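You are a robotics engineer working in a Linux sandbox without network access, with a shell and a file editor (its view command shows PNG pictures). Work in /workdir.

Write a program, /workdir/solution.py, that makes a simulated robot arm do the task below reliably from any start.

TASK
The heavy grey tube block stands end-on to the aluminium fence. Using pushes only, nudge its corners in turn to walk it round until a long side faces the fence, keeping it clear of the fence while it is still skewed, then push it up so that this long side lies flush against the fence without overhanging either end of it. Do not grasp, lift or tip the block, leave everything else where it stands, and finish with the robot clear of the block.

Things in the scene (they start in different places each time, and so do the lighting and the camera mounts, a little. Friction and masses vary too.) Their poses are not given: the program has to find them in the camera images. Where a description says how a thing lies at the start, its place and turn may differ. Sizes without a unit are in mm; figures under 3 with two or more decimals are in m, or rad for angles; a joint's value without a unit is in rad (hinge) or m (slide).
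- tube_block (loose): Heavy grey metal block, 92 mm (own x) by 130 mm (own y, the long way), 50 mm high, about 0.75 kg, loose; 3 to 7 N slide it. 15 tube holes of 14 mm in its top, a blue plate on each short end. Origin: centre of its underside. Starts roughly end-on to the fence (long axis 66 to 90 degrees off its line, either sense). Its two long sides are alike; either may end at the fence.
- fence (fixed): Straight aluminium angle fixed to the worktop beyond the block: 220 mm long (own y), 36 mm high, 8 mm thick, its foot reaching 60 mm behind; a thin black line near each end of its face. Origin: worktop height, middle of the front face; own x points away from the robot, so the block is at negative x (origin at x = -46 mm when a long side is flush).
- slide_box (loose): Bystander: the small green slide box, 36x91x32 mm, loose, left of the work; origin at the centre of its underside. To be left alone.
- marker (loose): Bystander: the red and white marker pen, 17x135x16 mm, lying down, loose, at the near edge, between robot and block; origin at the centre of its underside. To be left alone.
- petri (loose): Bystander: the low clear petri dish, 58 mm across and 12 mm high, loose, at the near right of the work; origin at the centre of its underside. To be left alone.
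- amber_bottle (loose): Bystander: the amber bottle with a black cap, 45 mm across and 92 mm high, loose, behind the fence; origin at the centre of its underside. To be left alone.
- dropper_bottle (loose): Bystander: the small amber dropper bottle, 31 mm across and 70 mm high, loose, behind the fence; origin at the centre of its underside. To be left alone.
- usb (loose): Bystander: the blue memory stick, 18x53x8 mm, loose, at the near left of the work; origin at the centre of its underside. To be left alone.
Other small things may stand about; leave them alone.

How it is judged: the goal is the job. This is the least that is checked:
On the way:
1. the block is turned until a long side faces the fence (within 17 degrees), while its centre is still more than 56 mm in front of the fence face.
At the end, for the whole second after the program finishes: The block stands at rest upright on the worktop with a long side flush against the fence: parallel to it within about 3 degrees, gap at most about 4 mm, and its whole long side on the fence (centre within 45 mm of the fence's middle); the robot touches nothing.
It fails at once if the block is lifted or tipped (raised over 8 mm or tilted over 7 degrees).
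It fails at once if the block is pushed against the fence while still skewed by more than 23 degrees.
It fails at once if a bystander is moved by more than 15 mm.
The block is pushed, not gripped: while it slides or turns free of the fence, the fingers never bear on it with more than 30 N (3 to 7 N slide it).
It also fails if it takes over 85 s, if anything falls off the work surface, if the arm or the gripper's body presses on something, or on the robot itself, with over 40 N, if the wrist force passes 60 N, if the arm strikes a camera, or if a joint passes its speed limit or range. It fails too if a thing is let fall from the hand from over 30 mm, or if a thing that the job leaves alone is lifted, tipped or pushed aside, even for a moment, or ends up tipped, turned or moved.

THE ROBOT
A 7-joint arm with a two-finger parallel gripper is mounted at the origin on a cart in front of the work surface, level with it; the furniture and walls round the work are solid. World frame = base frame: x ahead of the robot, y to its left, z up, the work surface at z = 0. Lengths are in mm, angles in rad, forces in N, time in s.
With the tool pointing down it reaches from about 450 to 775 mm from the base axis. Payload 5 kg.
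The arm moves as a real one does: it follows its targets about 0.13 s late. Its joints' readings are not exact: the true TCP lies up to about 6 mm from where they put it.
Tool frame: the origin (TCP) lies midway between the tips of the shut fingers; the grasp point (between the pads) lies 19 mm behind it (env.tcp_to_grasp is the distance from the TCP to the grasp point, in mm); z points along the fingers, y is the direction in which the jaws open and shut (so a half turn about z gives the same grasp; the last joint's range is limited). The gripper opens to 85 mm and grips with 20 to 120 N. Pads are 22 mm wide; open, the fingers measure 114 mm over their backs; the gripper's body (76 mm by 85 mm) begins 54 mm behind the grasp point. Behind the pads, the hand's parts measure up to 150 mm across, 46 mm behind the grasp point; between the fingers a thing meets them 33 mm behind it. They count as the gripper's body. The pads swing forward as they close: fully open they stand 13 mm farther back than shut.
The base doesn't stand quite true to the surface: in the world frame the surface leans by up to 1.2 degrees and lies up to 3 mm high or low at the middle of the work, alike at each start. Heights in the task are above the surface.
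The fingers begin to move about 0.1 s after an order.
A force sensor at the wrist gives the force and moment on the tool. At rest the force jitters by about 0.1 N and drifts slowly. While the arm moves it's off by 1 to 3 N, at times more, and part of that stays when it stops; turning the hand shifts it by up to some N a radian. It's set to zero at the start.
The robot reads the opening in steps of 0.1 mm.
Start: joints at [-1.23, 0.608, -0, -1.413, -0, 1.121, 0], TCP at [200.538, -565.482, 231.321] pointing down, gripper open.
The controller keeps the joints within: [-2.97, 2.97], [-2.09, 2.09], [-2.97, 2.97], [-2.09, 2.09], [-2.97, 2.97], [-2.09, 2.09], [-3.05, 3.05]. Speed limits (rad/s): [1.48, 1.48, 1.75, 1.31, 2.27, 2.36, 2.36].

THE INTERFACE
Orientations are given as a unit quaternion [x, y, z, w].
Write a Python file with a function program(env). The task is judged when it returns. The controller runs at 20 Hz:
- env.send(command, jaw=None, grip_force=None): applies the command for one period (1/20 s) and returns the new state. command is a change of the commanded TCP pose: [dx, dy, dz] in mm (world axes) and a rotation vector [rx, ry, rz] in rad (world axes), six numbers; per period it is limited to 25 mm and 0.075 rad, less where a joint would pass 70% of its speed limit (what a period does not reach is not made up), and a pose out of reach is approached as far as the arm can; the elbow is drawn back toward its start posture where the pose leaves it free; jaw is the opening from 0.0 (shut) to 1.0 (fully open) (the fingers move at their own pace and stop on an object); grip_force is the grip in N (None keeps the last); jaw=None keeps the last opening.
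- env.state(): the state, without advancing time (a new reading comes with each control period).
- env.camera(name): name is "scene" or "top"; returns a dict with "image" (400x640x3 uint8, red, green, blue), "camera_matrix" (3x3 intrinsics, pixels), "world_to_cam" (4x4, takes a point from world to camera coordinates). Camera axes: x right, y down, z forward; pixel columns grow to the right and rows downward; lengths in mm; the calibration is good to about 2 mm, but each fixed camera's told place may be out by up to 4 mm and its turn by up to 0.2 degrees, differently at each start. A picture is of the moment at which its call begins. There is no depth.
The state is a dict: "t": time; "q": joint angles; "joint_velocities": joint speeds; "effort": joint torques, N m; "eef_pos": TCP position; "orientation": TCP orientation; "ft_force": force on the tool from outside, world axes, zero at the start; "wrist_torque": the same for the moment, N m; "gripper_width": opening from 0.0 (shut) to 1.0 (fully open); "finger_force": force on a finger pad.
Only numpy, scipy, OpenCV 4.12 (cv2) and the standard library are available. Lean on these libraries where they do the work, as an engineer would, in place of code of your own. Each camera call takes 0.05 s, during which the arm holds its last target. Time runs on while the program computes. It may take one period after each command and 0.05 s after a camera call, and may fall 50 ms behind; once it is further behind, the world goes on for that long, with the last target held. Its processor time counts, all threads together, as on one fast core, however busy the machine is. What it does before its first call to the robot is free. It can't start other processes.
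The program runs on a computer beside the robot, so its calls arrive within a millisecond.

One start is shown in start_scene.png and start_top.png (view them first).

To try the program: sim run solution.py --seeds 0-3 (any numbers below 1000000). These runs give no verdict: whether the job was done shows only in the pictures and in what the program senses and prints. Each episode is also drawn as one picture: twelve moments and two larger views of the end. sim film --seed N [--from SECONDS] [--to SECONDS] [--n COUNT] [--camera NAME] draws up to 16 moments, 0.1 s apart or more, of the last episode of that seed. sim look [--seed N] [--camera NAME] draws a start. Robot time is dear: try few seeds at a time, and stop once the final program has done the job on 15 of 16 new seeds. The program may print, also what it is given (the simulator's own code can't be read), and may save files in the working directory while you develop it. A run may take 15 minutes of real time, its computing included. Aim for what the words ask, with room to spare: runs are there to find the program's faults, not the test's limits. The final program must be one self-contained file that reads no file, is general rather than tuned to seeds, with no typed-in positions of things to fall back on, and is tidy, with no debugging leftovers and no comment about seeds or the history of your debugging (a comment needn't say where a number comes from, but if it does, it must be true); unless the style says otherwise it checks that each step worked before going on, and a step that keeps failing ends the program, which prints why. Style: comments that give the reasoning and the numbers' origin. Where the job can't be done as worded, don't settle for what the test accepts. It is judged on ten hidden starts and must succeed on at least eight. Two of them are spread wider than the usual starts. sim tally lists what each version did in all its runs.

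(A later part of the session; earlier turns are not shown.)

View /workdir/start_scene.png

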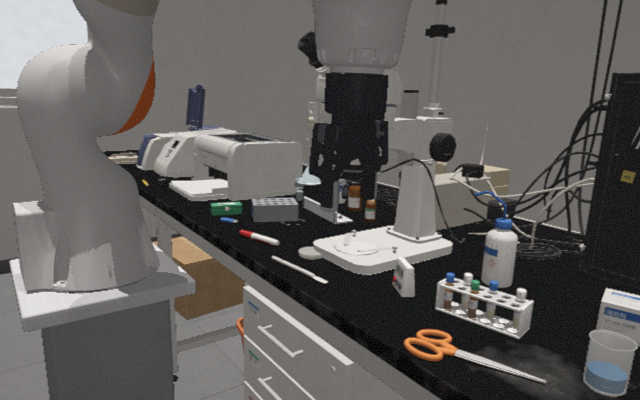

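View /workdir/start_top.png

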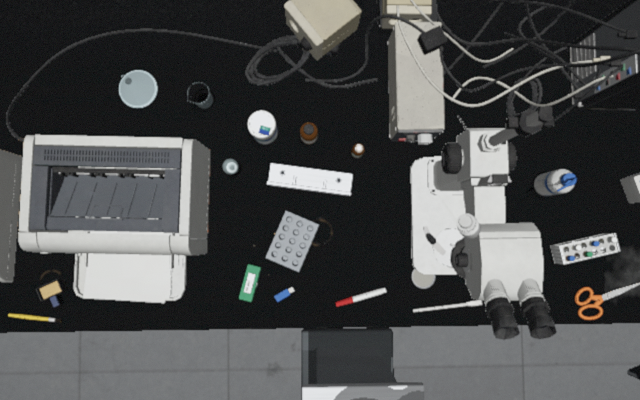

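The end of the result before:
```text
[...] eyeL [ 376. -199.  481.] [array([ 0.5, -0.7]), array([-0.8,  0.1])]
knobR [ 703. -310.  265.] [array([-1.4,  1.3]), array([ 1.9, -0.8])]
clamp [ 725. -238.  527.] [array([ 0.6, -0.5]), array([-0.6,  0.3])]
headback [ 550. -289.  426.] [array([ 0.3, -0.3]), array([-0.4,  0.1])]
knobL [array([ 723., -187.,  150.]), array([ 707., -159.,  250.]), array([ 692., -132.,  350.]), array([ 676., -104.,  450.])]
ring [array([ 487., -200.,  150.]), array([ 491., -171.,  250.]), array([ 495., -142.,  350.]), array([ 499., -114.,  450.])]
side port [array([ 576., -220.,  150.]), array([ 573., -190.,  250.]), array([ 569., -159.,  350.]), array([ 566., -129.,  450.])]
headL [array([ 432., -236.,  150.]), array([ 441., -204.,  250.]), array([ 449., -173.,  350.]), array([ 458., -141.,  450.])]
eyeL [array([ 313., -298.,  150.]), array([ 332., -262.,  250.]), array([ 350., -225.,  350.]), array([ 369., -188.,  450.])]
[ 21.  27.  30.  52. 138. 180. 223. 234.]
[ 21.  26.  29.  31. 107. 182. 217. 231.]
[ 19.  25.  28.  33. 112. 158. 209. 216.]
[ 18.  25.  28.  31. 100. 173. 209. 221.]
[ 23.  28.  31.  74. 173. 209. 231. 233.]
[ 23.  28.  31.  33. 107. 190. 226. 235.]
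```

```bash
cd /workdir; cat > solution.py <<'E'
"""Walk the tube block round by its corners, then push it flush against the fence.

The arm hides the block from the top camera while it pushes, so the work goes
in rounds: draw back, measure the block, plan the remaining nudges, carry out
the first of them. Once a long side faces the fence, two spread fingertips push
the block up until the wrist feels the fence.

Units are mm, rad, N and s. A pose is (x, y, heading of the thing's own x axis).
"""
from collections import namedtuple

import cv2
import numpy as np
from scipy import ndimage, optimize
from scipy.spatial.transform import Rotation

# Sizes from the task description.
BLOCK_HALF = np.array([46.0, 65.0])
BLOCK_HEIGHT = 50.0
FENCE_HALF_LENGTH = 110.0
FENCE_HEIGHT = 36.0
FENCE_DEPTH = 60.0
PAD_HALF_WIDTH = 11.0
JAW_SPAN = 85.0
PERIOD = 0.05

# The map of the worktop covers the arm's reach in front of the robot.
MAP_ORIGIN = np.array([300.0, -450.0])
MAP_CELL = 2.5                  # about one pixel of the top camera
MAP_SHAPE = (240, 360)          # rows run along x, columns along y

PUSH_Z = 24.0
HOVER_Z = 90.0
STANDOFF = 16.0
PARK_RADIUS, PARK_Z = 290.0, 400.0

FAST, DESCENT, PUSH, CREEP = 330.0, 90.0, 45.0, 8.0
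TURN_RATE = 1.1
BUMP_FORCE = 10.0
JAM_FORCE = 20.0
SEAT_FORCE = 15.0

CORNER_INSET = 16.0
MAX_NUDGE = np.radians(36)
SQUARE_ENOUGH = np.radians(7)
MAX_DRIFT = 0.25
TURN_DEADLINE = 60.0


class Failed(Exception):
    """A step could not be done; the message says why."""


# ---------------------------------------------------------------- plane geometry

def rotate(vectors, angle):
    vectors = np.asarray(vectors, float)
    x, y, c, s = vectors[..., 0], vectors[..., 1], np.cos(angle), np.sin(angle)
    return np.stack([c * x - s * y, s * x + c * y], axis=-1)


def to_world(pose, points):
    return pose[..., :2] + rotate(points, pose[..., 2])


def to_local(pose, points):
    return rotate(points - pose[..., :2], -pose[..., 2])


def wrap_half_turn(angle):
    """Block and gripper look the same after half a turn: wrap to +-90 degrees."""
    return (angle + np.pi / 2) % np.pi - np.pi / 2


def relative(block, fence):
    """The block centre's distance from the face, its offset along it, and the skew."""
    local = to_local(fence, block[..., :2])
    return -local[..., 0], local[..., 1], wrap_half_turn(block[..., 2] - fence[2])


def rectangle(low, high):
    """Corners of an axis-parallel rectangle, anticlockwise."""
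    return np.array([low, [high[0], low[1]], high, [low[0], high[1]]], float)


BLOCK_CORNERS = rectangle(-BLOCK_HALF, BLOCK_HALF)
FENCE_CORNERS = rectangle([0, -FENCE_HALF_LENGTH], [FENCE_DEPTH, FENCE_HALF_LENGTH])
BLOCK_OUTLINE = np.concatenate([np.linspace(a, b, 5, endpoint=False) for a, b in
                                zip(BLOCK_CORNERS, np.roll(BLOCK_CORNERS, -1, 0))])
MAP_POINTS = MAP_ORIGIN + MAP_CELL * np.moveaxis(np.indices(MAP_SHAPE), 0, -1)


def inside(pose, corners, margin):
    """Map cells within margin of a rectangle that stands at pose."""
    local = to_local(pose, MAP_POINTS)
    return np.all((local > corners[0] - margin) & (local < corners[2] + margin), axis=-1)


# ---------------------------------------------------------------- seeing

class TopView:
    """A picture from the top camera, read at world positions."""

    def __init__(self, env):
        shots = [env.camera("top") for _ in range(2)]
        # The brightest channel sets coloured things off from the black worktop too.
        self.image = np.mean([s["image"] for s in shots], axis=0).max(axis=2)
        world_to_cam = np.asarray(shots[0]["world_to_cam"])
        self.projection = np.asarray(shots[0]["camera_matrix"]) @ world_to_cam[:3]
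        self.eye = np.linalg.inv(world_to_cam)[:3, 3]
        # Levels come from the picture, as the lighting varies. A fifth of the way
        # from worktop to white is above the stains and below the block's grey.
        self.dark, white = np.percentile(self.sample(MAP_POINTS, 0.0), [30, 98])
        self.threshold = self.dark + 0.2 * (white - self.dark)

    def sample(self, points, z):
        p = self.projection
        u, v, w = np.moveaxis(points @ p[:, :2].T + z * p[:, 2] + p[:, 3], -1, 0)
        return ndimage.map_coordinates(self.image, [v / w, u / w], order=1, mode="nearest")

    def occupied(self, z):
        """Map of what is not bare worktop, taking it to lie at height z."""
        return self.sample(MAP_POINTS, z) > self.threshold

    def search(self, corners, z, allowed):
        """Rough pose of the rectangle that is best filled and has the barest rim."""
        occupied = self.occupied(z).astype(np.float32)
        middle, half = corners.mean(axis=0), (corners[2] - corners[0]) / 2
        reach = int((np.hypot(*half) + 15) / MAP_CELL)
        offsets = MAP_CELL * (np.moveaxis(np.indices((2 * reach + 1,) * 2), 0, -1) - reach)
        best, pose = -np.inf, None
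        for heading in np.radians(np.arange(-90, 90, 4)):
            outside = (np.abs(rotate(offsets, -heading)) - half).max(axis=-1)
            body, rim = outside < -2, (outside > 3) & (outside < 11)
            kernel = (body / body.sum() - rim / rim.sum()).astype(np.float32)
            score = np.where(allowed, cv2.filter2D(occupied, -1, kernel), -1)
            cell = np.unravel_index(score.argmax(), MAP_SHAPE)
            if score[cell] > best:
                best = score[cell]
                pose = np.append(MAP_POINTS[cell] - rotate(middle, heading), heading)
        return pose, best

    def refine(self, pose, corners, heights):
        """Fit a rectangle's four upper edges (at the given heights) to the picture.

        Returns the pose and the share of the outline that agrees with it.
        """
        across = np.arange(-6.0, 10.5, 0.5)
        for _ in range(2):
            points, normals, limits, weights = [], [], [], []
            for a, b, z in zip(corners, np.roll(corners, -1, 0), heights):
                normal = rotate((b - a) / np.linalg.norm(b - a), -np.pi / 2)
                outward = rotate(normal, pose[2])
                stations = to_world(pose, np.linspace(a, b, 24)[2:-2])
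                profiles = self.sample(stations[:, None] + across[:, None] * outward, z)
                level = (np.median(profiles[:, :6].max(axis=1)) + self.dark) / 2
                # A side wall that faces the camera smears its edge by the width it
                # shows in the picture; such an edge counts for less.
                wall = max(0.0, (self.eye[:2] - stations[0]) @ outward) * z / self.eye[2]
                for station, profile in zip(stations, profiles):
                    drops = np.flatnonzero((profile[:-1] > level) & (profile[1:] <= level))
                    if len(drops):
                        i = drops[-1]
                        edge = np.interp(level, profile[[i + 1, i]], across[[i + 1, i]])
                        points.append(station + edge * outward)
                        normals.append(normal)
                        limits.append(a @ normal)
                        weights.append(1 / (1 + wall))
            if len(points) < 20:
                return pose, 0.0
            points, normals = np.array(points), np.array(normals)

            def misfit(trial):
                return (to_local(trial, points) * normals).sum(axis=1) - limits

            pose = optimize.least_squares(lambda trial: misfit(trial) * weights, pose,
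                                          loss="soft_l1", x_scale=[1, 1, 0.02]).x
        return pose, np.sum(np.abs(misfit(pose)) < 4) / 80


def find_fence(view):
    # The face's top edge is high up; the other three edges belong to the low foot.
    pose, score = view.search(FENCE_CORNERS, FENCE_HEIGHT / 2, True)
    pose, support = view.refine(pose, FENCE_CORNERS, [5.0, 5.0, 5.0, FENCE_HEIGHT])
    if score < 0.7 or support < 0.55:
        raise Failed(f"fence not found (match {score:.2f}, outline {support:.2f})")
    return pose


def find_block(view, near, radius):
    allowed = np.linalg.norm(MAP_POINTS - near, axis=-1) < radius
    pose, score = view.search(BLOCK_CORNERS, BLOCK_HEIGHT, allowed)
    pose, support = view.refine(pose, BLOCK_CORNERS, [BLOCK_HEIGHT] * 4)
    if score < 0.55 or support < 0.55:
        raise Failed(f"block not found (match {score:.2f}, outline {support:.2f})")
    return pose


class Surroundings:
    """How much room the block and the hand have at any place on the worktop."""

    def __init__(self, view, fence, block):
        self.fence = fence
        # Opening with 3 cells (7.5 mm) wipes out specks but keeps the 17 mm marker.
        things = ndimage.binary_opening(view.occupied(15.0), np.ones((3, 3)))
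        things &= ~inside(block, BLOCK_CORNERS, 12) & ~inside(fence, FENCE_CORNERS, 10)
        # There is no depth, so height is judged from the description: the small things
        # before the fence are lower than the hand; bottles behind it and anything with
        # over twice the slide box's area (bench equipment) may reach up to it.
        labels, _ = ndimage.label(things)
        area = np.bincount(labels.ravel())[labels] * MAP_CELL ** 2
        tall = things & ((area > 7000) | (to_local(fence, MAP_POINTS)[..., 0] > 0))
        things |= inside(fence, FENCE_CORNERS, 0)
        self.to_things = ndimage.distance_transform_edt(~things) * MAP_CELL
        self.to_tall = ndimage.distance_transform_edt(~tall) * MAP_CELL

    @staticmethod
    def _lookup(field, points):
        cells = np.moveaxis((points - MAP_ORIGIN) / MAP_CELL, -1, 0)
        return ndimage.map_coordinates(field, cells, order=1, cval=0.0)

    def block_room(self, poses):
        outline = to_world(poses[..., None, :], BLOCK_OUTLINE)
        return self._lookup(self.to_things, outline).min(axis=-1)

    def finger_room(self, points):
        """Room round a fingertip (15 mm radius) and the hand and wrist above it."""
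        return np.minimum(self._lookup(self.to_things, points) - 15,
                          self._lookup(self.to_tall, points) - 55)


# ---------------------------------------------------------------- planning

# A nudge in the block's own frame: push direction, place of the TCP at contact,
# the point about which the block swings, and the number of the corner pushed.
Nudge = namedtuple("Nudge", "heading tip pivot corner")

PIVOTS = {0: (0.0, 72.0), 1: (0.0, 115.0)}


def corner_nudges(sense):
    """The four nudges, one on each side, that turn the block in the given sense."""
    nudges = []
    for side in range(4):
        heading = side * np.pi / 2
        depth, width = np.roll(BLOCK_HALF, side)
        tip = rotate([-depth - PAD_HALF_WIDTH, -sense * (width - CORNER_INSET)], heading)
        pivot = rotate(np.multiply(PIVOTS[side % 2], [1, sense]), heading)
        nudges.append(Nudge(heading, tip, pivot, side))
    return nudges


def swing(poses, nudge, angles):
    """Poses of the block after turning by angles about the nudge's pivot."""
    heading = poses[..., 2] + angles
    centre = to_world(poses, nudge.pivot) - rotate(nudge.pivot, heading)
    return np.concatenate([centre, heading[..., None]], axis=-1)


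def landing_point(poses, nudge):
    return to_world(poses, nudge.tip - rotate([STANDOFF, 0], nudge.heading))


def crowding(room):
    """Cost of a tight spot, in nudges: none from 30 mm of room, forbidden under 8."""
    return np.where(room < 8, np.inf, (np.maximum(30 - room, 0) / 12) ** 2)


def finish_cost(poses, around):
    """How badly a squared-up block stands for the last push."""
    distance, offset, _ = relative(poses, around.fence)
    behind = -BLOCK_HALF[0] - PAD_HALF_WIDTH - STANDOFF
    fingers = poses[:, None, :2] + rotate([[behind, -35], [behind, 35]], around.fence[2])
    left_over = np.maximum(np.abs(offset) - MAX_DRIFT * (distance - BLOCK_HALF[0] - 15), 0)
    return (crowding(np.maximum(around.finger_room(fingers).min(axis=1), 8))
            + (np.maximum(95 - distance, 0) / 12) ** 2
            + np.minimum((left_over / 12) ** 2, 3) + (offset / 50) ** 2)


def plan_nudge(block, around, last_corner):
    """First step (nudge, angle) of the cheapest series that squares the block up.

    A beam search over both ways round. Successive nudges take different corners,
    so that their sideways shifts cancel and the block turns nearly on the spot.
    """
    skew = relative(block, around.fence)[2]
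    shares = np.linspace(0.2, 1, 5)
    best_cost, best = np.inf, None
    for total in (-skew, np.sign(skew) * np.pi - skew):
        sense = np.sign(total)
        nudges = corner_nudges(sense)
        poses, to_go, cost = block[None], np.array([abs(total)]), np.zeros(1)
        corner, first = np.array([last_corner]), None
        for _ in range(6):
            children = []
            for index, nudge in enumerate(nudges):
                landing = around.finger_room(landing_point(poses, nudge))
                for size in MAX_NUDGE * np.array([0.4, 0.7, 1.0]):
                    angle = sense * np.minimum(size, to_go)
                    track = swing(poses[:, None], nudge, angle[:, None] * shares)
                    finger = around.finger_room(to_world(track, nudge.tip)).min(axis=1)
                    step = (1 + 0.3 * (angle / MAX_NUDGE) ** 2 + 3 * (corner == nudge.corner)
                            + crowding(np.minimum(landing, finger) + 5)
                            + crowding(around.block_room(track).min(axis=1)))
                    opening = np.array([[index, angle[0]]]) if first is None else first
                    children.append((track[:, -1], to_go - np.abs(angle), cost + step,
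                                     np.full(len(poses), nudge.corner), opening))
            poses, to_go, cost, corner, first = map(np.concatenate, zip(*children))
            done = to_go < SQUARE_ENOUGH / 3
            if done.any():
                totals = cost[done] + finish_cost(poses[done], around)
                if totals.min() < best_cost:
                    index, angle = first[done][totals.argmin()]
                    best_cost, best = totals.min(), (nudges[int(index)], angle)
            estimate = np.where(done, np.inf, cost + 1.3 * to_go / MAX_NUDGE)
            keep = np.argsort(estimate)[:150]
            keep = keep[estimate[keep] < best_cost]
            if not len(keep):
                break
            poses, to_go, cost, corner, first = (a[keep] for a in (poses, to_go, cost, corner, first))
    if best is None:
        raise Failed("no room to turn the block without touching something")
    return best


# ---------------------------------------------------------------- moving

class Arm:
    """Moves the downward-pointing tool through waypoints (x, y, z, yaw)."""

    def __init__(self, env):
        self.env = env
        self.jaw = 0.0
        self.state = env.state()
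        self.target = self.measured(0.0)

    def measured(self, yaw_near):
        axis = Rotation.from_quat(self.state["orientation"]).apply([1, 0, 0])
        yaw = np.arctan2(axis[1], axis[0])
        yaw += 2 * np.pi * np.round((yaw_near - yaw) / (2 * np.pi))
        return np.append(self.state["eef_pos"], yaw)

    def force(self):
        return np.array(self.state["ft_force"])

    def step(self, target):
        change = target - self.target
        self.state = self.env.send([*change[:3], 0.0, 0.0, change[3]], jaw=self.jaw)
        self.target = np.array(target)

    def follow(self, waypoints, speeds, stop=None):
        """Run through the waypoints; returns False if stop() ended the move early."""
        path = np.vstack([self.target, waypoints])
        legs = np.diff(path, axis=0)
        times = np.maximum(np.linalg.norm(legs[:, :3], axis=1) / speeds,
                           np.abs(legs[:, 3]) / TURN_RATE)
        times = np.append(0, np.cumsum(times + 1e-6))
        # A moving average over five periods ramps the speed and rounds the corners.
        ticks = PERIOD * np.arange(-1, np.ceil(times[-1] / PERIOD) + 3)
        samples = np.column_stack([np.interp(ticks, times, column) for column in path.T])
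        for target in ndimage.uniform_filter1d(samples, 5, axis=0, mode="nearest"):
            self.step(target)
            if stop and stop():
                return False
        return True

    def settle(self):
        """Wait in free air until the arm is still, and take up where it really is."""
        for _ in range(20):
            self.step(self.target)
            if np.abs(self.state["joint_velocities"]).max() < 0.01:
                break
        self.target = self.measured(self.target[3])

    def go(self, waypoints, speeds=FAST):
        """A move in free air. The controller drops what it can't do in time, so check."""
        goal = np.array(waypoints[-1], float)
        for _ in range(3):
            self.follow(waypoints, speeds)
            self.settle()
            error = goal - self.target
            if np.linalg.norm(error[:3]) < 1.5 and abs(error[3]) < 0.01:
                return
            waypoints, speeds = [goal], FAST / 2
        raise Failed(f"the arm can't reach {goal.round(1)}")

    def pressed(self, limit):
        """A stop condition: the force has changed by more than limit from now."""
        rest = self.force()
        return lambda: np.linalg.norm(self.force() - rest) > limit

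    def swing_in(self, bearing):
        """Draw the hand in over the cart, then swing round to face the work."""
        start = np.arctan2(self.target[1], self.target[0])
        arc = [[*rotate([PARK_RADIUS, 0], a), PARK_Z, self.target[3] + a - start]
               for a in np.linspace(start, bearing, 20)]
        self.go(arc, np.array([FAST] + [0.85 * PARK_RADIUS] * 19))
        self.park = self.target[:3].copy()

    def land(self, point, heading, opening=0.0):
        """Lower the fingers at point, their narrow edges facing along heading."""
        yaw = self.target[3] + wrap_half_turn(heading - self.target[3])
        # The last joint stops at 3.05 rad; leave it room for the turn of a nudge.
        twist = yaw - np.arctan2(point[1], point[0])
        if abs(twist) > 2.1:
            yaw -= np.sign(twist) * np.pi
        self.jaw = opening / JAW_SPAN
        self.go([[*point, HOVER_Z, yaw]])
        return self.follow([[*point, PUSH_Z, yaw]], DESCENT, self.pressed(BUMP_FORCE))

    def withdraw(self, heading, back=8.0):
        """Back off, so as not to drag the block up, then rise and park out of view."""
        point, (z, yaw) = self.target[:2] - rotate([back, 0], heading), self.target[2:]
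        self.go([[*point, z, yaw], [*point, HOVER_Z, yaw], [*self.park, yaw]],
                np.array([PUSH, FAST / 2, FAST]))


# ---------------------------------------------------------------- the job

def nudge_corner(arm, block, nudge, angle):
    """Push one corner along the arc on which it swings, the hand turning with it."""
    heading = block[2] + nudge.heading
    if not arm.land(landing_point(block, nudge), heading):
        print("  the fingers met something on the way down")
        arm.withdraw(heading, back=0.0)
        return
    turns = np.linspace(0, angle, 12)
    tips = to_world(swing(block, nudge, turns), nudge.tip)
    path = np.column_stack([tips, np.full(len(turns), PUSH_Z), arm.target[3] + turns])
    yaw = arm.target[3]
    if not arm.follow(path, PUSH, arm.pressed(JAM_FORCE)):
        print("  the nudge met too much resistance")
    arm.withdraw(heading + arm.target[3] - yaw)


def land_behind(arm, block, heading, depth, opening):
    """Set two spread fingertips down behind the block; returns the TCP's contact place."""
    contact = block[:2] - rotate([depth + PAD_HALF_WIDTH, 0], heading)
    if arm.land(contact - rotate([STANDOFF, 0], heading), heading, opening):
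        return contact
    print("  the fingers met something on the way down")
    arm.withdraw(heading, back=0.0)
    return None


def push_along(arm, block, fence, shift):
    """Shift the squared-up block along the fence by pushing on a short end."""
    heading = fence[2] + np.sign(shift) * np.pi / 2
    contact = land_behind(arm, block, heading, BLOCK_HALF[1], 40.0)
    if contact is not None:
        end = contact + rotate([abs(shift), 0], heading)
        arm.follow([[*end, *arm.target[2:]]], PUSH, arm.pressed(JAM_FORCE))
        arm.withdraw(heading)


def push_home(arm, block, fence):
    """Push the block up to the fence; returns whether the wrist felt it seat."""
    distance, offset, _ = relative(block, fence)
    contact = land_behind(arm, block, fence[2], BLOCK_HALF[0], 60.0)
    if contact is None:
        return False
    gap = distance - BLOCK_HALF[0]
    run = max(gap - 14, 0)
    drift = np.clip(-offset, -MAX_DRIFT * run, MAX_DRIFT * run)

    def at(forward, sideways):
        return [*(contact + rotate([forward, sideways], fence[2])), *arm.target[2:]]

    seated = arm.pressed(SEAT_FORCE)
    arm.follow([at(min(gap - 14, 0), 0), at(gap - 14, drift)], PUSH, seated)
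    felt = not arm.follow([at(gap + 14, drift)], CREEP, seated)
    arm.withdraw(fence[2])
    return felt


def measure(env, near, fence):
    block = find_block(TopView(env), near[:2], 150)
    distance, offset, skew = relative(block, fence)
    print(f"{env.state()['t']:5.1f} s: block centre {distance:.1f} mm from the fence, "
          f"{offset:.1f} mm off its middle, skew {np.degrees(skew):.1f} deg")
    return block


def do_job(env):
    view = TopView(env)
    fence = find_fence(view)
    block = find_block(view, to_world(fence, [-150, 0]), 200)
    around = Surroundings(view, fence, block)
    arm = Arm(env)
    arm.swing_in(np.arctan2(block[1], block[0]))
    block = measure(env, block, fence)

    last_corner = -1
    while abs(relative(block, fence)[2]) > SQUARE_ENOUGH:
        if env.state()["t"] > TURN_DEADLINE:
            raise Failed("the block is still skewed and time is running out")
        nudge, angle = plan_nudge(block, around, last_corner)
        nudge_corner(arm, block, nudge, angle)
        block, last_corner = measure(env, block, fence), nudge.corner

    for _ in range(2):
        felt = push_home(arm, block, fence)
        block = measure(env, block, fence)
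        distance, offset, skew = relative(block, fence)
        if felt and distance < BLOCK_HALF[0] + 4 and abs(skew) < np.radians(2):
            return
    raise Failed("the block would not seat against the fence")


def program(env):
    try:
        do_job(env)
        print("done: the block lies flush against the fence")
    except Failed as reason:
        print(f"stopped: {reason}")
E
cat > dev/offline.py <<'E'
import sys;sys.path.insert(0,'/workdir')
import pickle,glob,time,numpy as np,solution as S
class Env:
    def __init__(s,d): s.d=d;s.i=0
    def camera(s,n): s.i+=1; return s.d[n][s.i%len(s.d[n])]
for f in sorted(glob.glob('dev/g_*.pkl')):
    d=pickle.load(open(f,'rb'));t=time.process_time()
    v=S.TopView(Env(d))
    p,sc=v.search(S.FENCE_CORNERS,18,True);p2,su=v.refine(p,S.FENCE_CORNERS,[5,5,5,36]);fence=p2
    p,sc2=v.search(S.BLOCK_CORNERS,50,True);b,su2=v.refine(p,S.BLOCK_CORNERS,[50]*4)
    a=S.Surroundings(v,fence,b)
    print(f,fence.round(2),round(sc,2),su,b.round(2),round(sc2,2),su2,np.round(S.relative(b,fence),2),'t',round(time.process_time()-t,2))
    lc=-1
    while abs(S.relative(b,fence)[2])>S.SQUARE_ENOUGH:
        t=time.process_time();n,an=S.plan_nudge(b,a,lc);lc=n.corner;l=S.landing_point(b,n);b=S.swing(b,n,np.array(an))
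        print('   ',n.corner,round(np.degrees(an)),l.round(),np.round(S.relative(b,fence),2),a.block_room(b[None]).round(),round(time.process_time()-t,2))
E
python3 dev/offline.py
```

```text
dev/g_0_12898.pkl [ 6.7704e+02  3.9420e+01 -2.0000e-01] 0.98 0.9625 [544.97  95.58  -1.58] 1.0 1.0 [140.45  29.46  -1.39] t 0.64
    0 36 [497. 169.] [119.18  -9.62  -0.76] [42.] 0.02
    1 25 [501. -25.] [93.46 33.45 -0.32] [29.] 0.01
    3 18 [611. 185.] [99.24 -2.54  0.  ] [54.] 0.0
dev/g_1_12784.pkl [6.9708e+02 6.8100e+00 4.0000e-02] 0.99 0.975 [542.35  -3.21   1.33] 0.97 1.0 [154.99  -4.45   1.3 ] t 0.51
    1 -25 [625. -54.] [199.17  19.33   0.86] [55.] 0.01
    3 -14 [444. 100.] [179.92  -2.12   0.61] [54.] 0.01
    0 -35 [430.  -6.] [138.93  10.69   0.  ] [73.] 0.0
dev/g_2_12339.pkl [6.4152e+02 6.3850e+01 1.8000e-01] 0.99 0.975 [495.26  31.64  -1.46] 0.99 1.0 [149.66  -5.62   1.5 ] t 0.5
    2 36 [552. -36.] [160.28  37.59  -1.02] [28.] 0.02
    0 36 [392.  94.] [126.29   8.88  -0.39] [59.] 0.01
    2 22 [597.  83.] [153.47  14.21   0.  ] [58.] 0.01
dev/g_3_13701.pkl [ 6.7371e+02  1.7388e+02 -1.6000e-01] 0.99 0.975 [534.06 214.06   1.05] 0.96 1.0 [144.33  16.91   1.22] t 0.51
    2 -36 [613. 253.] [171.93 -18.     0.59] [65.] 0.01
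    0 -34 [414. 199.] [132.    -5.92  -0.  ] [66.] 0.0
dev/g_4_12928.pkl [ 6.5412e+02  4.4340e+01 -1.7000e-01] 1.0 0.9875 [510.9   60.11   1.14] 0.97 1.0 [143.83  -8.63   1.31] t 0.5
    0 -25 [436.  14.] [129.28  19.21   0.87] [36.] 0.01
    2 -25 [617.  95.] [154.3    0.21   0.43] [46.] 0.01
    0 -25 [419.  99.] [124.3    6.75   0.  ] [58.] 0.0
dev/g_5_12768.pkl [ 6.1612e+02  6.2720e+01 -9.0000e-02] 0.99 0.9875 [461.01  68.15   1.12] 0.96 1.0 [155.    -8.18   1.21] t 0.49
    3 -25 [391. 135.] [113.17 -35.9    0.77] [36.] 0.01
    1 -14 [535. -54.] [130.39 -12.77   0.51] [59.] 0.01
    0 -29 [398.  76.] [94.97 -3.46  0.  ] [49.] 0.0
```

```bash
cd /workdir; python3 - <<'E'
s=open('solution.py').read()
s=s.replace('''        return np.minimum(self._lookup(self.to_things, points) - 15,
                          self._lookup(self.to_tall, points) - 55)
''','''        return np.minimum.reduce([self._lookup(self.to_things, points) - 15,
                                  self._lookup(self.to_tall, points) - 55,
                                  2 * (np.linalg.norm(points, axis=-1) - NEAREST_REACH)])
''')
s=s.replace("PARK_RADIUS, PARK_Z = 290.0, 400.0\n","PARK_RADIUS, PARK_Z = 290.0, 400.0\nNEAREST_REACH = 425.0\n")
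s=s.replace('''        self.go([[*point, HOVER_Z, yaw]])
''','''        hover = np.array([*point, HOVER_Z, yaw])
        self.go([self.midway(self.target, hover), hover])
''')
s=s.replace('''        self.go([[*point, z, yaw], [*point, HOVER_Z, yaw], [*self.park, yaw]],
                np.array([PUSH, FAST / 2, FAST]))
''','''        hover, park = np.array([*point, HOVER_Z, yaw]), np.array([*self.park, yaw])
        self.go([[*point, z, yaw], hover, self.midway(hover, park), park],
                np.array([PUSH, FAST / 2, FAST, FAST]))
''')
s=s.replace('''    def land(self''','''    @staticmethod
    def midway(a, b):
        """Via point between park and work, bowed out lest the elbow fold to its stop."""
        via = (a + b) / 2
        via[:2] *= max(1.0, 405 / np.linalg.norm(via[:2]))
        return via

    def land(self''')
open('solution.py','w').write(s)
E
cat > dev/mk.py <<'E'
# builds dev/run.py = solution + logging
s=open('/workdir/solution.py').read()
s+='''
import pickle,os
_program=program;_nc=nudge_corner;_fb=find_block;_ph=push_home
LOG=dict(steps=[],ev=[],shots=[])
class _E:
    def __init__(s,e): s.e=e
    def send(s,c,**k):
        st=s.e.send(c,**k);LOG['steps'].append((list(c),st));return st
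    def state(s): return s.e.state()
    def camera(s,n):
        c=s.e.camera(n);LOG['shots'].append(c);return c
def nudge_corner(arm,block,nudge,angle,*a):
    LOG['ev'].append(('nudge',arm.state['t'],block,tuple(nudge),angle));print('   nudge',nudge.corner,round(np.degrees(angle)));return _nc(arm,block,nudge,angle,*a)
def push_home(arm,block,fence,*a):
    LOG['ev'].append(('home',arm.state['t'],block,fence));return _ph(arm,block,fence,*a)
def find_block(*a):
    b=_fb(*a);LOG['ev'].append(('block',0,b));return b
def program(env):
    try: _program(_E(env))
    finally:
        LOG['shots']=LOG['shots'][:2]+LOG['shots'][3::2]
        n=len(os.listdir('/workdir/dev/logs'));name='%03d_%d'%(n,abs(LOG['shots'][0]['world_to_cam'][0,3])*100);print('log',name)
        pickle.dump(LOG,open('/workdir/dev/logs/%s.pkl'%name,'wb'))
'''
open('/workdir/dev/run.py','w').write(s)
E
mkdir -p dev/logs; python3 dev/mk.py; python3 dev/offline.py | grep -v pkl;  sim run dev/run.py --seeds 0
```

```text
    0 36 [497. 169.] [119.18  -9.62  -0.76] [42.] 0.02
    1 25 [501. -25.] [93.46 33.45 -0.32] [29.] 0.01
    3 18 [611. 185.] [99.24 -2.54  0.  ] [54.] 0.0
    1 -14 [625. -54.] [181.55   6.76   1.05] [65.] 0.02
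    3 -25 [448.  77.] [144.67 -27.26   0.61] [30.] 0.01
    0 -35 [466. -30.] [103.68 -14.45   0.  ] [57.] 0.01
    2 36 [552. -36.] [160.28  37.59  -1.02] [28.] 0.04
    1 25 [429. -12.] [124.44  72.7   -0.58] [51.] 0.02
    3 33 [514. 210.] [142.98  10.1    0.  ] [59.] 0.01
    2 -36 [613. 253.] [171.93 -18.     0.59] [65.] 0.01
    0 -34 [414. 199.] [132.    -5.92  -0.  ] [66.] 0.01
    3 -14 [440. 126.] [117.13 -19.52   1.06] [38.] 0.05
    1 -25 [588. -36.] [154.43  14.04   0.62] [41.] 0.02
    3 -14 [491. 180.] [140.8  -11.36   0.37] [63.] 0.01
    0 -21 [432.  91.] [114.97  -6.57   0.  ] [69.] 0.0
    2 -14 [537. 112.] [163.51 -24.1    0.95] [27.] 0.05
    1 -14 [502. -29.] [184.75  -4.61   0.7 ] [23.] 0.03
    3 -25 [403. 167.] [161.45 -49.05   0.26] [49.] 0.01
    2 -14 [531.  -8.] [ 1.7933e+02 -5.1520e+01  1.0000e-02] [24.] 0.01
seed 0: ran (38.68 s, 1.32 s of it while the program computed)
  peaks (forces smoothed over 0.04 s; joint_speed as a share of its limit): {'wrist_N': 20.63, 'joint_speed': 0.56}
  printed:
      4.2 s: block centre 140.5 mm from the fence, 29.5 mm off its middle, skew -79.4 deg
       nudge 0 36
     12.7 s: block centre 116.8 mm from the fence, -10.9 mm off its middle, skew -39.1 deg
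       nudge 1 25
     21.0 s: block centre 100.8 mm from the fence, 31.0 mm off its middle, skew -9.4 deg
       nudge 3 9
     28.5 s: block centre 102.4 mm from the fence, 11.0 mm off its middle, skew -0.3 deg
     37.4 s: block centre 49.8 mm from the fence, -0.8 mm off its middle, skew -0.4 deg
    done: the block lies flush against the fence
    log 000_12898
seed 0 drawn, picture: /workdir/pics/film_7_0.png
1 run
```

View /workdir/pics/film_7_0.png

```bash
cd /workdir; python3 -c "import matplotlib" ; cat > dev/an.py <<'E'
import sys;sys.path.insert(0,'/workdir')
import pickle,glob,numpy as np,solution as S,cv2
np.set_printoptions(precision=2,suppress=True,linewidth=160)
for f in sorted(glob.glob('dev/logs/*.pkl'))[int(sys.argv[1]):]:
    L=pickle.load(open(f,'rb'));ev=L['ev'];st=[s for _,s in L['steps']]
    T=np.array([s['t'] for s in st]);P=np.array([s['eef_pos'] for s in st]);F=np.array([s['ft_force'] for s in st]);Q=np.array([s['q'] for s in st])
    print(f,'q min',Q.min(0),'max',Q.max(0))
    for i,e in enumerate(ev):
        if e[0]=='nudge' and i+1<len(ev):
            b0,b1=e[2],ev[i+1][2];n=S.Nudge(*e[3]);da=S.wrap_half_turn(b1[2]-b0[2])
            d=S.to_local(b0,b1[:2]);R=np.array([[np.cos(da),-np.sin(da)],[np.sin(da),np.cos(da)]])
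            piv=np.linalg.solve(np.eye(2)-R,d);piv=S.rotate(piv,-n.heading)*[1,np.sign(e[4])]
            pr=S.swing(b0,n,np.array(e[4]));tip=S.to_world(pr,n.tip)
            b1=np.array([*b1[:2],b0[2]+da]);tl=S.rotate(S.to_local(b1,tip)-n.tip,-n.heading)*[1,-np.sign(e[4])]
            nxt=[x[1] for x in ev[i+1:] if x[1]>0]+[999]
            m=(T>e[1])&(T<nxt[0])&(P[:,2]<40)
            print('  side',n.corner%2,'cmd %.0f got %.1f'%(np.degrees(e[4]),np.degrees(da)),'pivot',piv,'pos err',b1[:2]-pr[:2],'tip(in,tocorner)',tl,'Fmax',np.linalg.norm(F[m]-F[m][0],axis=1).max().round(1))
        if e[0]=='home' and len(sys.argv)>2:
            m=np.flatnonzero((T>e[1])&(P[:,2]<30))
            for k in m[::2]: print(round(T[k],2),S.to_local(e[3],P[k,:2]),S.rotate(F[k,:2],-e[3][2]),F[k,2].round(1),round(st[k]['finger_force'],1))
E
python3 dev/an.py 0 v
```

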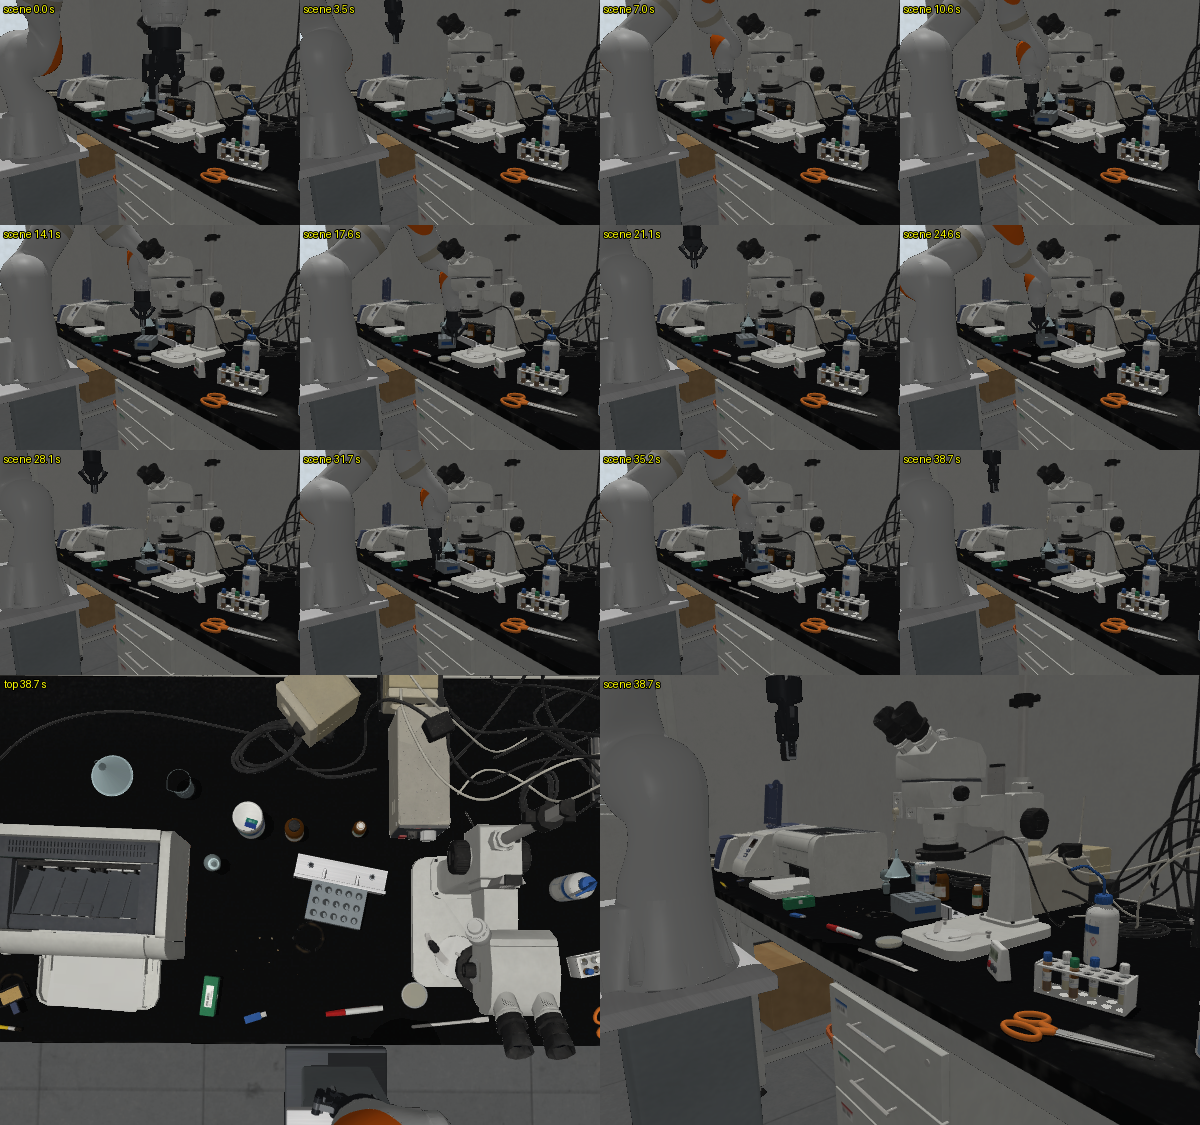

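```text
dev/logs/000_12898.pkl q min [-1.23 -0.29 -0.1  -2.02 -0.37  0.55 -2.07] max [ 0.28  0.93  0.46 -1.41  0.13  1.41  0.37]
  side 0 cmd 36 got 40.4 pivot [ 0.45 67.83] pos err [ 2.08 -1.73] tip(in,tocorner) [-6.22 -3.98] Fmax 5.6
  side 1 cmd 25 got 29.7 pivot [-5.13 87.33] pos err [-6.86 -1.7 ] tip(in,tocorner) [ 1.88 -0.24] Fmax 6.6
  side 1 cmd 9 got 9.1 pivot [ -0.91 126.67] pos err [-0.25 -1.2 ] tip(in,tocorner) [-1.06  0.41] Fmax 2.8
32.12 [-175.44   11.  ] [-7.82 -4.21] -0.6 0.0
32.22 [-175.29   11.  ] [-8.   -4.26] -0.4 0.0
32.32 [-174.07   11.02] [-7.88 -4.42] -0.4 0.0
32.42 [-171.25   11.04] [-8.15 -4.11] 0.2 0.0
32.52 [-167.27   11.04] [-7.96 -4.32] -0.2 0.0
32.62 [-163.1    10.93] [-10.31  -4.45] 2.6 1.2
32.72 [-158.69   10.5 ] [-9.95 -3.43] 3.3 1.3
32.82 [-154.29    9.69] [-10.32  -3.92] 3.2 1.2
32.92 [-149.91    8.68] [-10.19  -3.63] 2.3 1.2
33.02 [-145.54    7.61] [-10.28  -3.67] 2.2 1.2
33.12 [-141.18    6.53] [-9.89 -2.99] 2.5 1.2
33.22 [-136.81    5.43] [-9.46 -3.04] 2.6 1.2
33.32 [-132.44    4.34] [-9.62 -3.32] 2.4 1.2
33.42 [-128.08    3.26] [-10.19  -3.79] 2.4 1.2
33.52 [-123.79    2.18] [-10.53  -3.64] 2.3 1.2
33.62 [-120.27    1.29] [-9.37 -3.2 ] 2.1 1.2
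33.72 [-118.18    0.75] [-9.64 -3.49] 2.2 1.1
33.82 [-117.33    0.56] [-9.78 -3.66] 2.8 1.2
33.92 [-116.78    0.5 ] [-10.3   -4.21] 3.2 1.3
34.02 [-116.11    0.47] [-10.64  -4.3 ] 3.4 1.3
34.12 [-115.35    0.46] [-10.33  -4.2 ] 2.9 1.3
34.22 [-114.56    0.46] [-10.57  -4.33] 2.7 1.3
34.32 [-113.75    0.45] [-10.26  -4.3 ] 2.5 1.3
34.42 [-112.95    0.45] [-10.36  -4.56] 3.1 1.3
34.52 [-112.16    0.45] [-10.05  -4.12] 3.1 1.3
34.62 [-111.36    0.45] [-12.1   -4.77] 3.9 2.4
34.72 [-111.12    0.39] [-20.4   -5.83] 11.3 6.3
34.82 [-111.03    0.36] [-23.18  -6.5 ] 14.3 7.8
34.92 [-111.38    0.43] [-8.16 -4.71] 0.1 0.3
35.02 [-113.31    0.41] [-7.57 -4.15] -1.9 0.0
Traceback (most recent call last):
  File "<string>", line 1, in <module>
    import matplotlib
ModuleNotFoundError: No module named 'matplotlib'
```

```bash
cd /workdir; cat > dev/prof.py <<'E'
import sys;sys.path.insert(0,'/workdir')
import pickle,glob,numpy as np,solution as S,cv2
np.set_printoptions(precision=0,suppress=True,linewidth=220)
class Env:
    def __init__(s,l): s.l=l;s.i=0
    def camera(s,n): s.i+=1; return s.l[s.i%len(s.l)]
def prof(v,pose,xs,z,ys=np.linspace(-45,45,31)):
    pts=np.stack(np.meshgrid(xs,ys,indexing='ij'),-1)
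    return np.median(v.sample(S.to_world(pose,pts),z),axis=1)
for f in sorted(glob.glob('dev/g_*.pkl')):
    v=S.TopView(Env(pickle.load(open(f,'rb'))['top']));fe=S.find_fence(v)
    print('front',prof(v,fe,np.arange(-12,13,1.),36));print('back ',prof(v,fe,np.arange(54,67,1.),5))
L=pickle.load(open(sorted(glob.glob('dev/logs/*.pkl'))[0],'rb'))
fe=S.find_fence(S.TopView(Env(L['shots'][:2])));v=S.TopView(Env(L['shots'][-1:]))
print(np.arange(-104,-88,1.));print(prof(v,fe,np.arange(-104,-88,1.),50));print(np.arange(-12,13,1.));print(prof(v,fe,np.arange(-12,13,1.),50))
cv2.imwrite('dev/Z.png',cv2.resize(L['shots'][-1]['image'][150:250,300:420,::-1],None,fx=8,fy=8,interpolation=cv2.INTER_CUBIC))
E
python3 dev/prof.py; sim film --seed 0 --from 33 --to 35 --n 2 --camera scene
```

View /workdir/dev/Z.png

```text
front [ 24.  24.  25.  29.  37.  53.  73.  96. 119. 147. 174. 198. 215. 228. 234. 233. 231. 228. 225. 223. 222. 224. 227. 228. 229.]
back  [229. 227. 223. 213. 194. 171. 133.  91.  60.  39.  24.  22.  23.]
front [ 24.  24.  25.  27.  31.  42.  57.  77.  99. 126. 155. 182. 204. 219. 228. 230. 225. 222. 220. 219. 219. 222. 227. 231. 231.]
back  [228. 229. 226. 219. 212. 170. 135.  91.  62.  38.  24.  21.  23.]
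front [ 24.  24.  23.  22.  21.  21.  29.  45.  68.  98. 131. 161. 185. 200. 210. 212. 210. 208. 205. 204. 203. 204. 208. 210. 210.]
back  [215. 215. 212. 205. 195. 165. 131.  91.  59.  37.  24.  21.  22.]
front [ 23.  23.  23.  24.  27.  34.  48.  66.  88. 118. 148. 177. 196. 211. 220. 220. 216. 212. 209. 207. 205. 210. 214. 216. 216.]
back  [220. 219. 214. 206. 188. 160. 126.  88.  58.  36.  22.  21.  21.]
front [ 26.  26.  25.  25.  26.  31.  45.  64.  89. 118. 154. 184. 205. 220. 230. 233. 232. 229. 228. 226. 226. 227. 230. 232. 232.]
back  [234. 233. 227. 220. 205. 179. 140.  96.  65.  39.  27.  23.  24.]
front [ 27.  27.  26.  26.  26.  29.  38.  54.  82. 113. 146. 180. 204. 220. 231. 234. 232. 228. 226. 224. 222. 224. 230. 234. 234.]
back  [236. 233. 229. 221. 203. 182. 146. 103.  67.  47.  28.  23.  25.]
[-104. -103. -102. -101. -100.  -99.  -98.  -97.  -96.  -95.  -94.  -93.  -92.  -91.  -90.  -89.]
[ 26.  26.  26.  26.  30.  39.  52.  74. 100. 125. 147. 163. 175. 181. 183. 182.]
[-12. -11. -10.  -9.  -8.  -7.  -6.  -5.  -4.  -3.  -2.  -1.   0.   1.   2.   3.   4.   5.   6.   7.   8.   9.  10.  11.  12.]
[167. 174. 178. 178. 179. 179. 180. 183. 190. 198. 209. 220. 227. 231. 231. 228. 225. 223. 223. 224. 227. 229. 229. 229. 229.]
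picture: /workdir/pics/part_0_0.png
```

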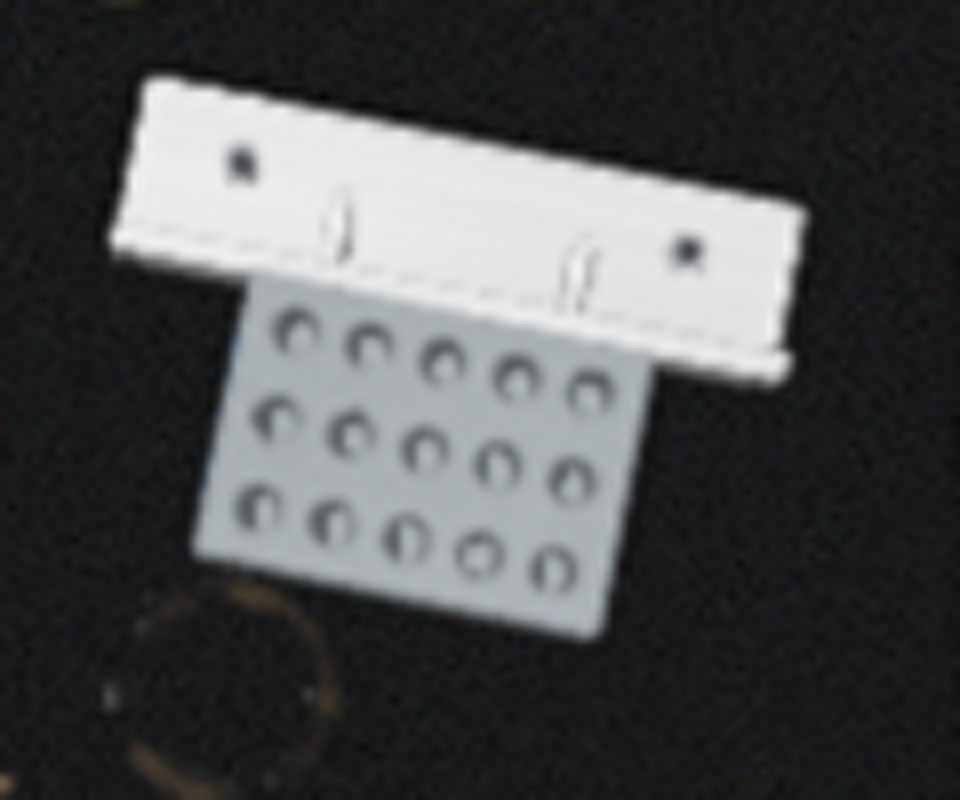

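```bash
cd /workdir; python3 - <<'E'
s=open('solution.py').read()
s=s.replace("level = (np.median(profiles[:, :6].max(axis=1)) + self.dark) / 2","level = 0.7 * np.median(profiles[:, :6].max(axis=1)) + 0.3 * self.dark")
s=s.replace("PIVOTS = {0: (0.0, 72.0), 1: (0.0, 115.0)}","PIVOTS = {0: (0.0, 69.0), 1: (-3.0, 100.0)}")
s=s.replace('''            if stop and stop():
''','''            if stop and stop():
                # The target runs 0.13 s ahead of the arm: take that lead back at once.
                self.step(self.measured(target[3]))
''')
s=s.replace("330.0, 90.0, 45.0, 8.0","330.0, 90.0, 45.0, 9.0")
a=s.index("    run = max(gap - 14, 0)");b=s.index("    arm.withdraw(fence[2])")
s=s[:a]+'''    run = max(gap - 10, 0)
    drift = np.clip(-offset, -MAX_DRIFT * run, MAX_DRIFT * run)

    def at(forward):
        sideways = np.interp(forward, [0, run + 1e-6], [0, drift])
        return [*(contact + rotate([forward, sideways], fence[2])), *arm.target[2:]]

    brisk = max(gap - 22, -STANDOFF)
    felt = not arm.follow([at(min(brisk, 0)), at(brisk), at(gap - 10), at(gap + 14)],
                          np.array([PUSH, PUSH, CREEP, CREEP]), arm.pressed(SEAT_FORCE))
'''+s[b:]
open('solution.py','w').write(s)
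E
python3 dev/mk.py; sim run dev/run.py --seeds 1-5;  python3 dev/an.py 1
```

```text
seed 1: ran (39.73 s, 1.58 s of it while the program computed)
  peaks (forces smoothed over 0.04 s; joint_speed as a share of its limit): {'wrist_N': 4.23, 'joint_speed': 0.57}
  printed:
      4.1 s: block centre 148.7 mm from the fence, -4.6 mm off its middle, skew 85.7 deg
       nudge 2 36
     12.8 s: block centre 159.4 mm from the fence, 32.4 mm off its middle, skew -54.1 deg
       nudge 2 14
     20.3 s: block centre 170.7 mm from the fence, 42.9 mm off its middle, skew -38.4 deg
       nudge 3 25
     28.4 s: block centre 185.1 mm from the fence, 5.5 mm off its middle, skew -13.1 deg
       nudge 2 13
     35.8 s: block centre 198.4 mm from the fence, 5.8 mm off its middle, skew 0.5 deg
    stopped: the arm can't reach [3.726e+02 2.080e+01 9.000e+01 2.000e-01]
    log 003_12339
seed 2: ran (31.64 s, 1.29 s of it while the program computed)
  peaks (forces smoothed over 0.04 s; joint_speed as a share of its limit): {'wrist_N': 16.64, 'joint_speed': 0.63}
  printed:
      4.4 s: block centre 143.6 mm from the fence, 16.1 mm off its middle, skew 69.6 deg
       nudge 2 -36
     13.3 s: block centre 165.7 mm from the fence, -7.2 mm off its middle, skew 30.4 deg
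       nudge 0 -30
     20.7 s: block centre 127.9 mm from the fence, 1.3 mm off its middle, skew -5.6 deg
     30.3 s: block centre 47.3 mm from the fence, 3.4 mm off its middle, skew -0.4 deg
    done: the block lies flush against the fence
    log 004_13701
seed 3: ran (37.97 s, 1.52 s of it while the program computed)
  peaks (forces smoothed over 0.04 s; joint_speed as a share of its limit): {'wrist_N': 18.69, 'joint_speed': 0.57}
  printed:
      4.1 s: block centre 153.7 mm from the fence, -3.3 mm off its middle, skew 74.2 deg
       nudge 1 -14
     11.8 s: block centre 169.2 mm from the fence, 6.8 mm off its middle, skew 59.9 deg
       nudge 3 -25
     19.2 s: block centre 132.6 mm from the fence, -28.4 mm off its middle, skew 34.1 deg
       nudge 0 -34
     27.1 s: block centre 93.5 mm from the fence, -19.4 mm off its middle, skew -2.0 deg
     36.7 s: block centre 46.9 mm from the fence, -8.8 mm off its middle, skew -0.4 deg
    done: the block lies flush against the fence
    log 001_12784
seed 4: ran (37.38 s, 1.38 s of it while the program computed)
  peaks (forces smoothed over 0.04 s; joint_speed as a share of its limit): {'wrist_N': 17.88, 'joint_speed': 0.6}
  printed:
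      4.0 s: block centre 142.6 mm from the fence, -8.0 mm off its middle, skew 74.9 deg
       nudge 3 -25
     11.2 s: block centre 106.8 mm from the fence, -31.1 mm off its middle, skew 48.4 deg
       nudge 1 -25
     19.4 s: block centre 126.1 mm from the fence, 3.9 mm off its middle, skew 21.6 deg
       nudge 0 -22
     26.6 s: block centre 103.2 mm from the fence, 5.7 mm off its middle, skew -2.0 deg
     36.1 s: block centre 46.9 mm from the fence, 0.6 mm off its middle, skew -0.8 deg
    done: the block lies flush against the fence
    log 002_12928
seed 5: ran (31.71 s, 1.31 s of it while the program computed)
  peaks (forces smoothed over 0.04 s; joint_speed as a share of its limit): {'wrist_N': 3.16, 'joint_speed': 0.58}
  printed:
      4.7 s: block centre 153.4 mm from the fence, -7.4 mm off its middle, skew 69.1 deg
       nudge 2 -14
     12.0 s: block centre 162.3 mm from the fence, -19.7 mm off its middle, skew 53.0 deg
       nudge 1 -25
     20.2 s: block centre 183.5 mm from the fence, 12.8 mm off its middle, skew 26.6 deg
       nudge 3 -25
     27.4 s: block centre 176.4 mm from the fence, -29.8 mm off its middle, skew -0.8 deg
    stopped: the arm can't reach [ 3.642e+02  5.460e+01  9.000e+01 -1.000e-01]
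    log 005_12768
seed 1 drawn, picture: /workdir/pics/film_12_1.png
seed 2 drawn, picture: /workdir/pics/film_12_2.png
seed 3 drawn, picture: /workdir/pics/film_12_3.png
seed 4 drawn, picture: /workdir/pics/film_12_4.png
seed 5 drawn, picture: /workdir/pics/film_12_5.png
5 run
dev/logs/001_12784.pkl q min [-1.23 -0.28 -0.15 -2.02 -0.18  0.5  -0.68] max [ 0.16  0.95  0.41 -1.4   0.13  1.41  1.01]
  side 1 cmd -14 got -14.3 pivot [-12.85  73.16] pos err [ 7.23 -0.13] tip(in,tocorner) [6.48 3.35] Fmax 2.0
  side 1 cmd -25 got -25.8 pivot [ -1.61 113.88] pos err [ 5.66 -4.39] tip(in,tocorner) [-7.18 -2.72] Fmax 8.7
  side 0 cmd -34 got -36.1 pivot [-3.6  64.62] pos err [ 0.51 -2.92] tip(in,tocorner) [-2.17  0.91] Fmax 2.8
dev/logs/002_12928.pkl q min [-1.23 -0.29 -0.1  -2.02 -0.27  0.49 -0.17] max [ 0.27  0.87  0.52 -1.41  0.13  1.41  1.47]
  side 1 cmd -25 got -26.6 pivot [-7.21 92.48] pos err [-2.45 -1.29] tip(in,tocorner) [-0.17  0.89] Fmax 6.3
  side 1 cmd -25 got -26.7 pivot [-9.17 86.  ] pos err [ 4.83 -2.01] tip(in,tocorner) [2.18 2.27] Fmax 5.9
  side 0 cmd -22 got -23.6 pivot [-5.03 55.88] pos err [-3.05 -2.5 ] tip(in,tocorner) [0.84 1.09] Fmax 3.0
dev/logs/003_12339.pkl q min [-1.23 -0.28 -0.05 -2.09 -0.2   0.46 -1.48] max [ 0.28  0.85  0.44 -1.41  0.12  1.41  1.48]
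  side 0 cmd 36 got 40.2 pivot [-0.28 55.96] pos err [ 0.25 -4.49] tip(in,tocorner) [-0.16 -1.24] Fmax 4.9
  side 0 cmd 14 got 15.7 pivot [-3.17 56.48] pos err [ 0.89 -1.95] tip(in,tocorner) [ 0.6 -0. ] Fmax 3.3
  side 1 cmd 25 got 25.2 pivot [-7.49 91.54] pos err [2.87 3.  ] tip(in,tocorner) [3.12 2.69] Fmax 5.5
  side 0 cmd 13 got 13.6 pivot [-4.84 55.98] pos err [ 2.57 -1.04] tip(in,tocorner) [1.91 1.01] Fmax 2.4
dev/logs/004_13701.pkl q min [-1.23 -0.29 -0.1  -2.02 -0.32  0.51 -0.59] max [ 0.54  1.02  0.51 -1.26  0.13  1.41  0.59]
  side 0 cmd -36 got -39.2 pivot [-2.95 47.62] pos err [6.01 9.35] tip(in,tocorner) [6.3  3.28] Fmax 4.8
  side 0 cmd -30 got -36.0 pivot [ 0.27 62.54] pos err [ 2.61 -1.47] tip(in,tocorner) [-7.42 -5.07] Fmax 3.5
dev/logs/005_12768.pkl q min [-1.23 -0.29 -0.19 -2.09 -0.29  0.44 -0.81] max [ 0.41  0.83  0.45 -1.41  0.19  1.41  1.84]
  side 0 cmd -14 got -16.1 pivot [-6.57 54.21] pos err [-0.54  2.94] tip(in,tocorner) [0.43 0.69] Fmax 4.0
  side 1 cmd -25 got -26.4 pivot [-10.05  84.22] pos err [ 6.01 -2.07] tip(in,tocorner) [3.52 3.19] Fmax 2.9
  side 1 cmd -25 got -27.3 pivot [-5.57 91.23] pos err [-2.19  0.22] tip(in,tocorner) [-1.07 -0.66] Fmax 3.8
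```

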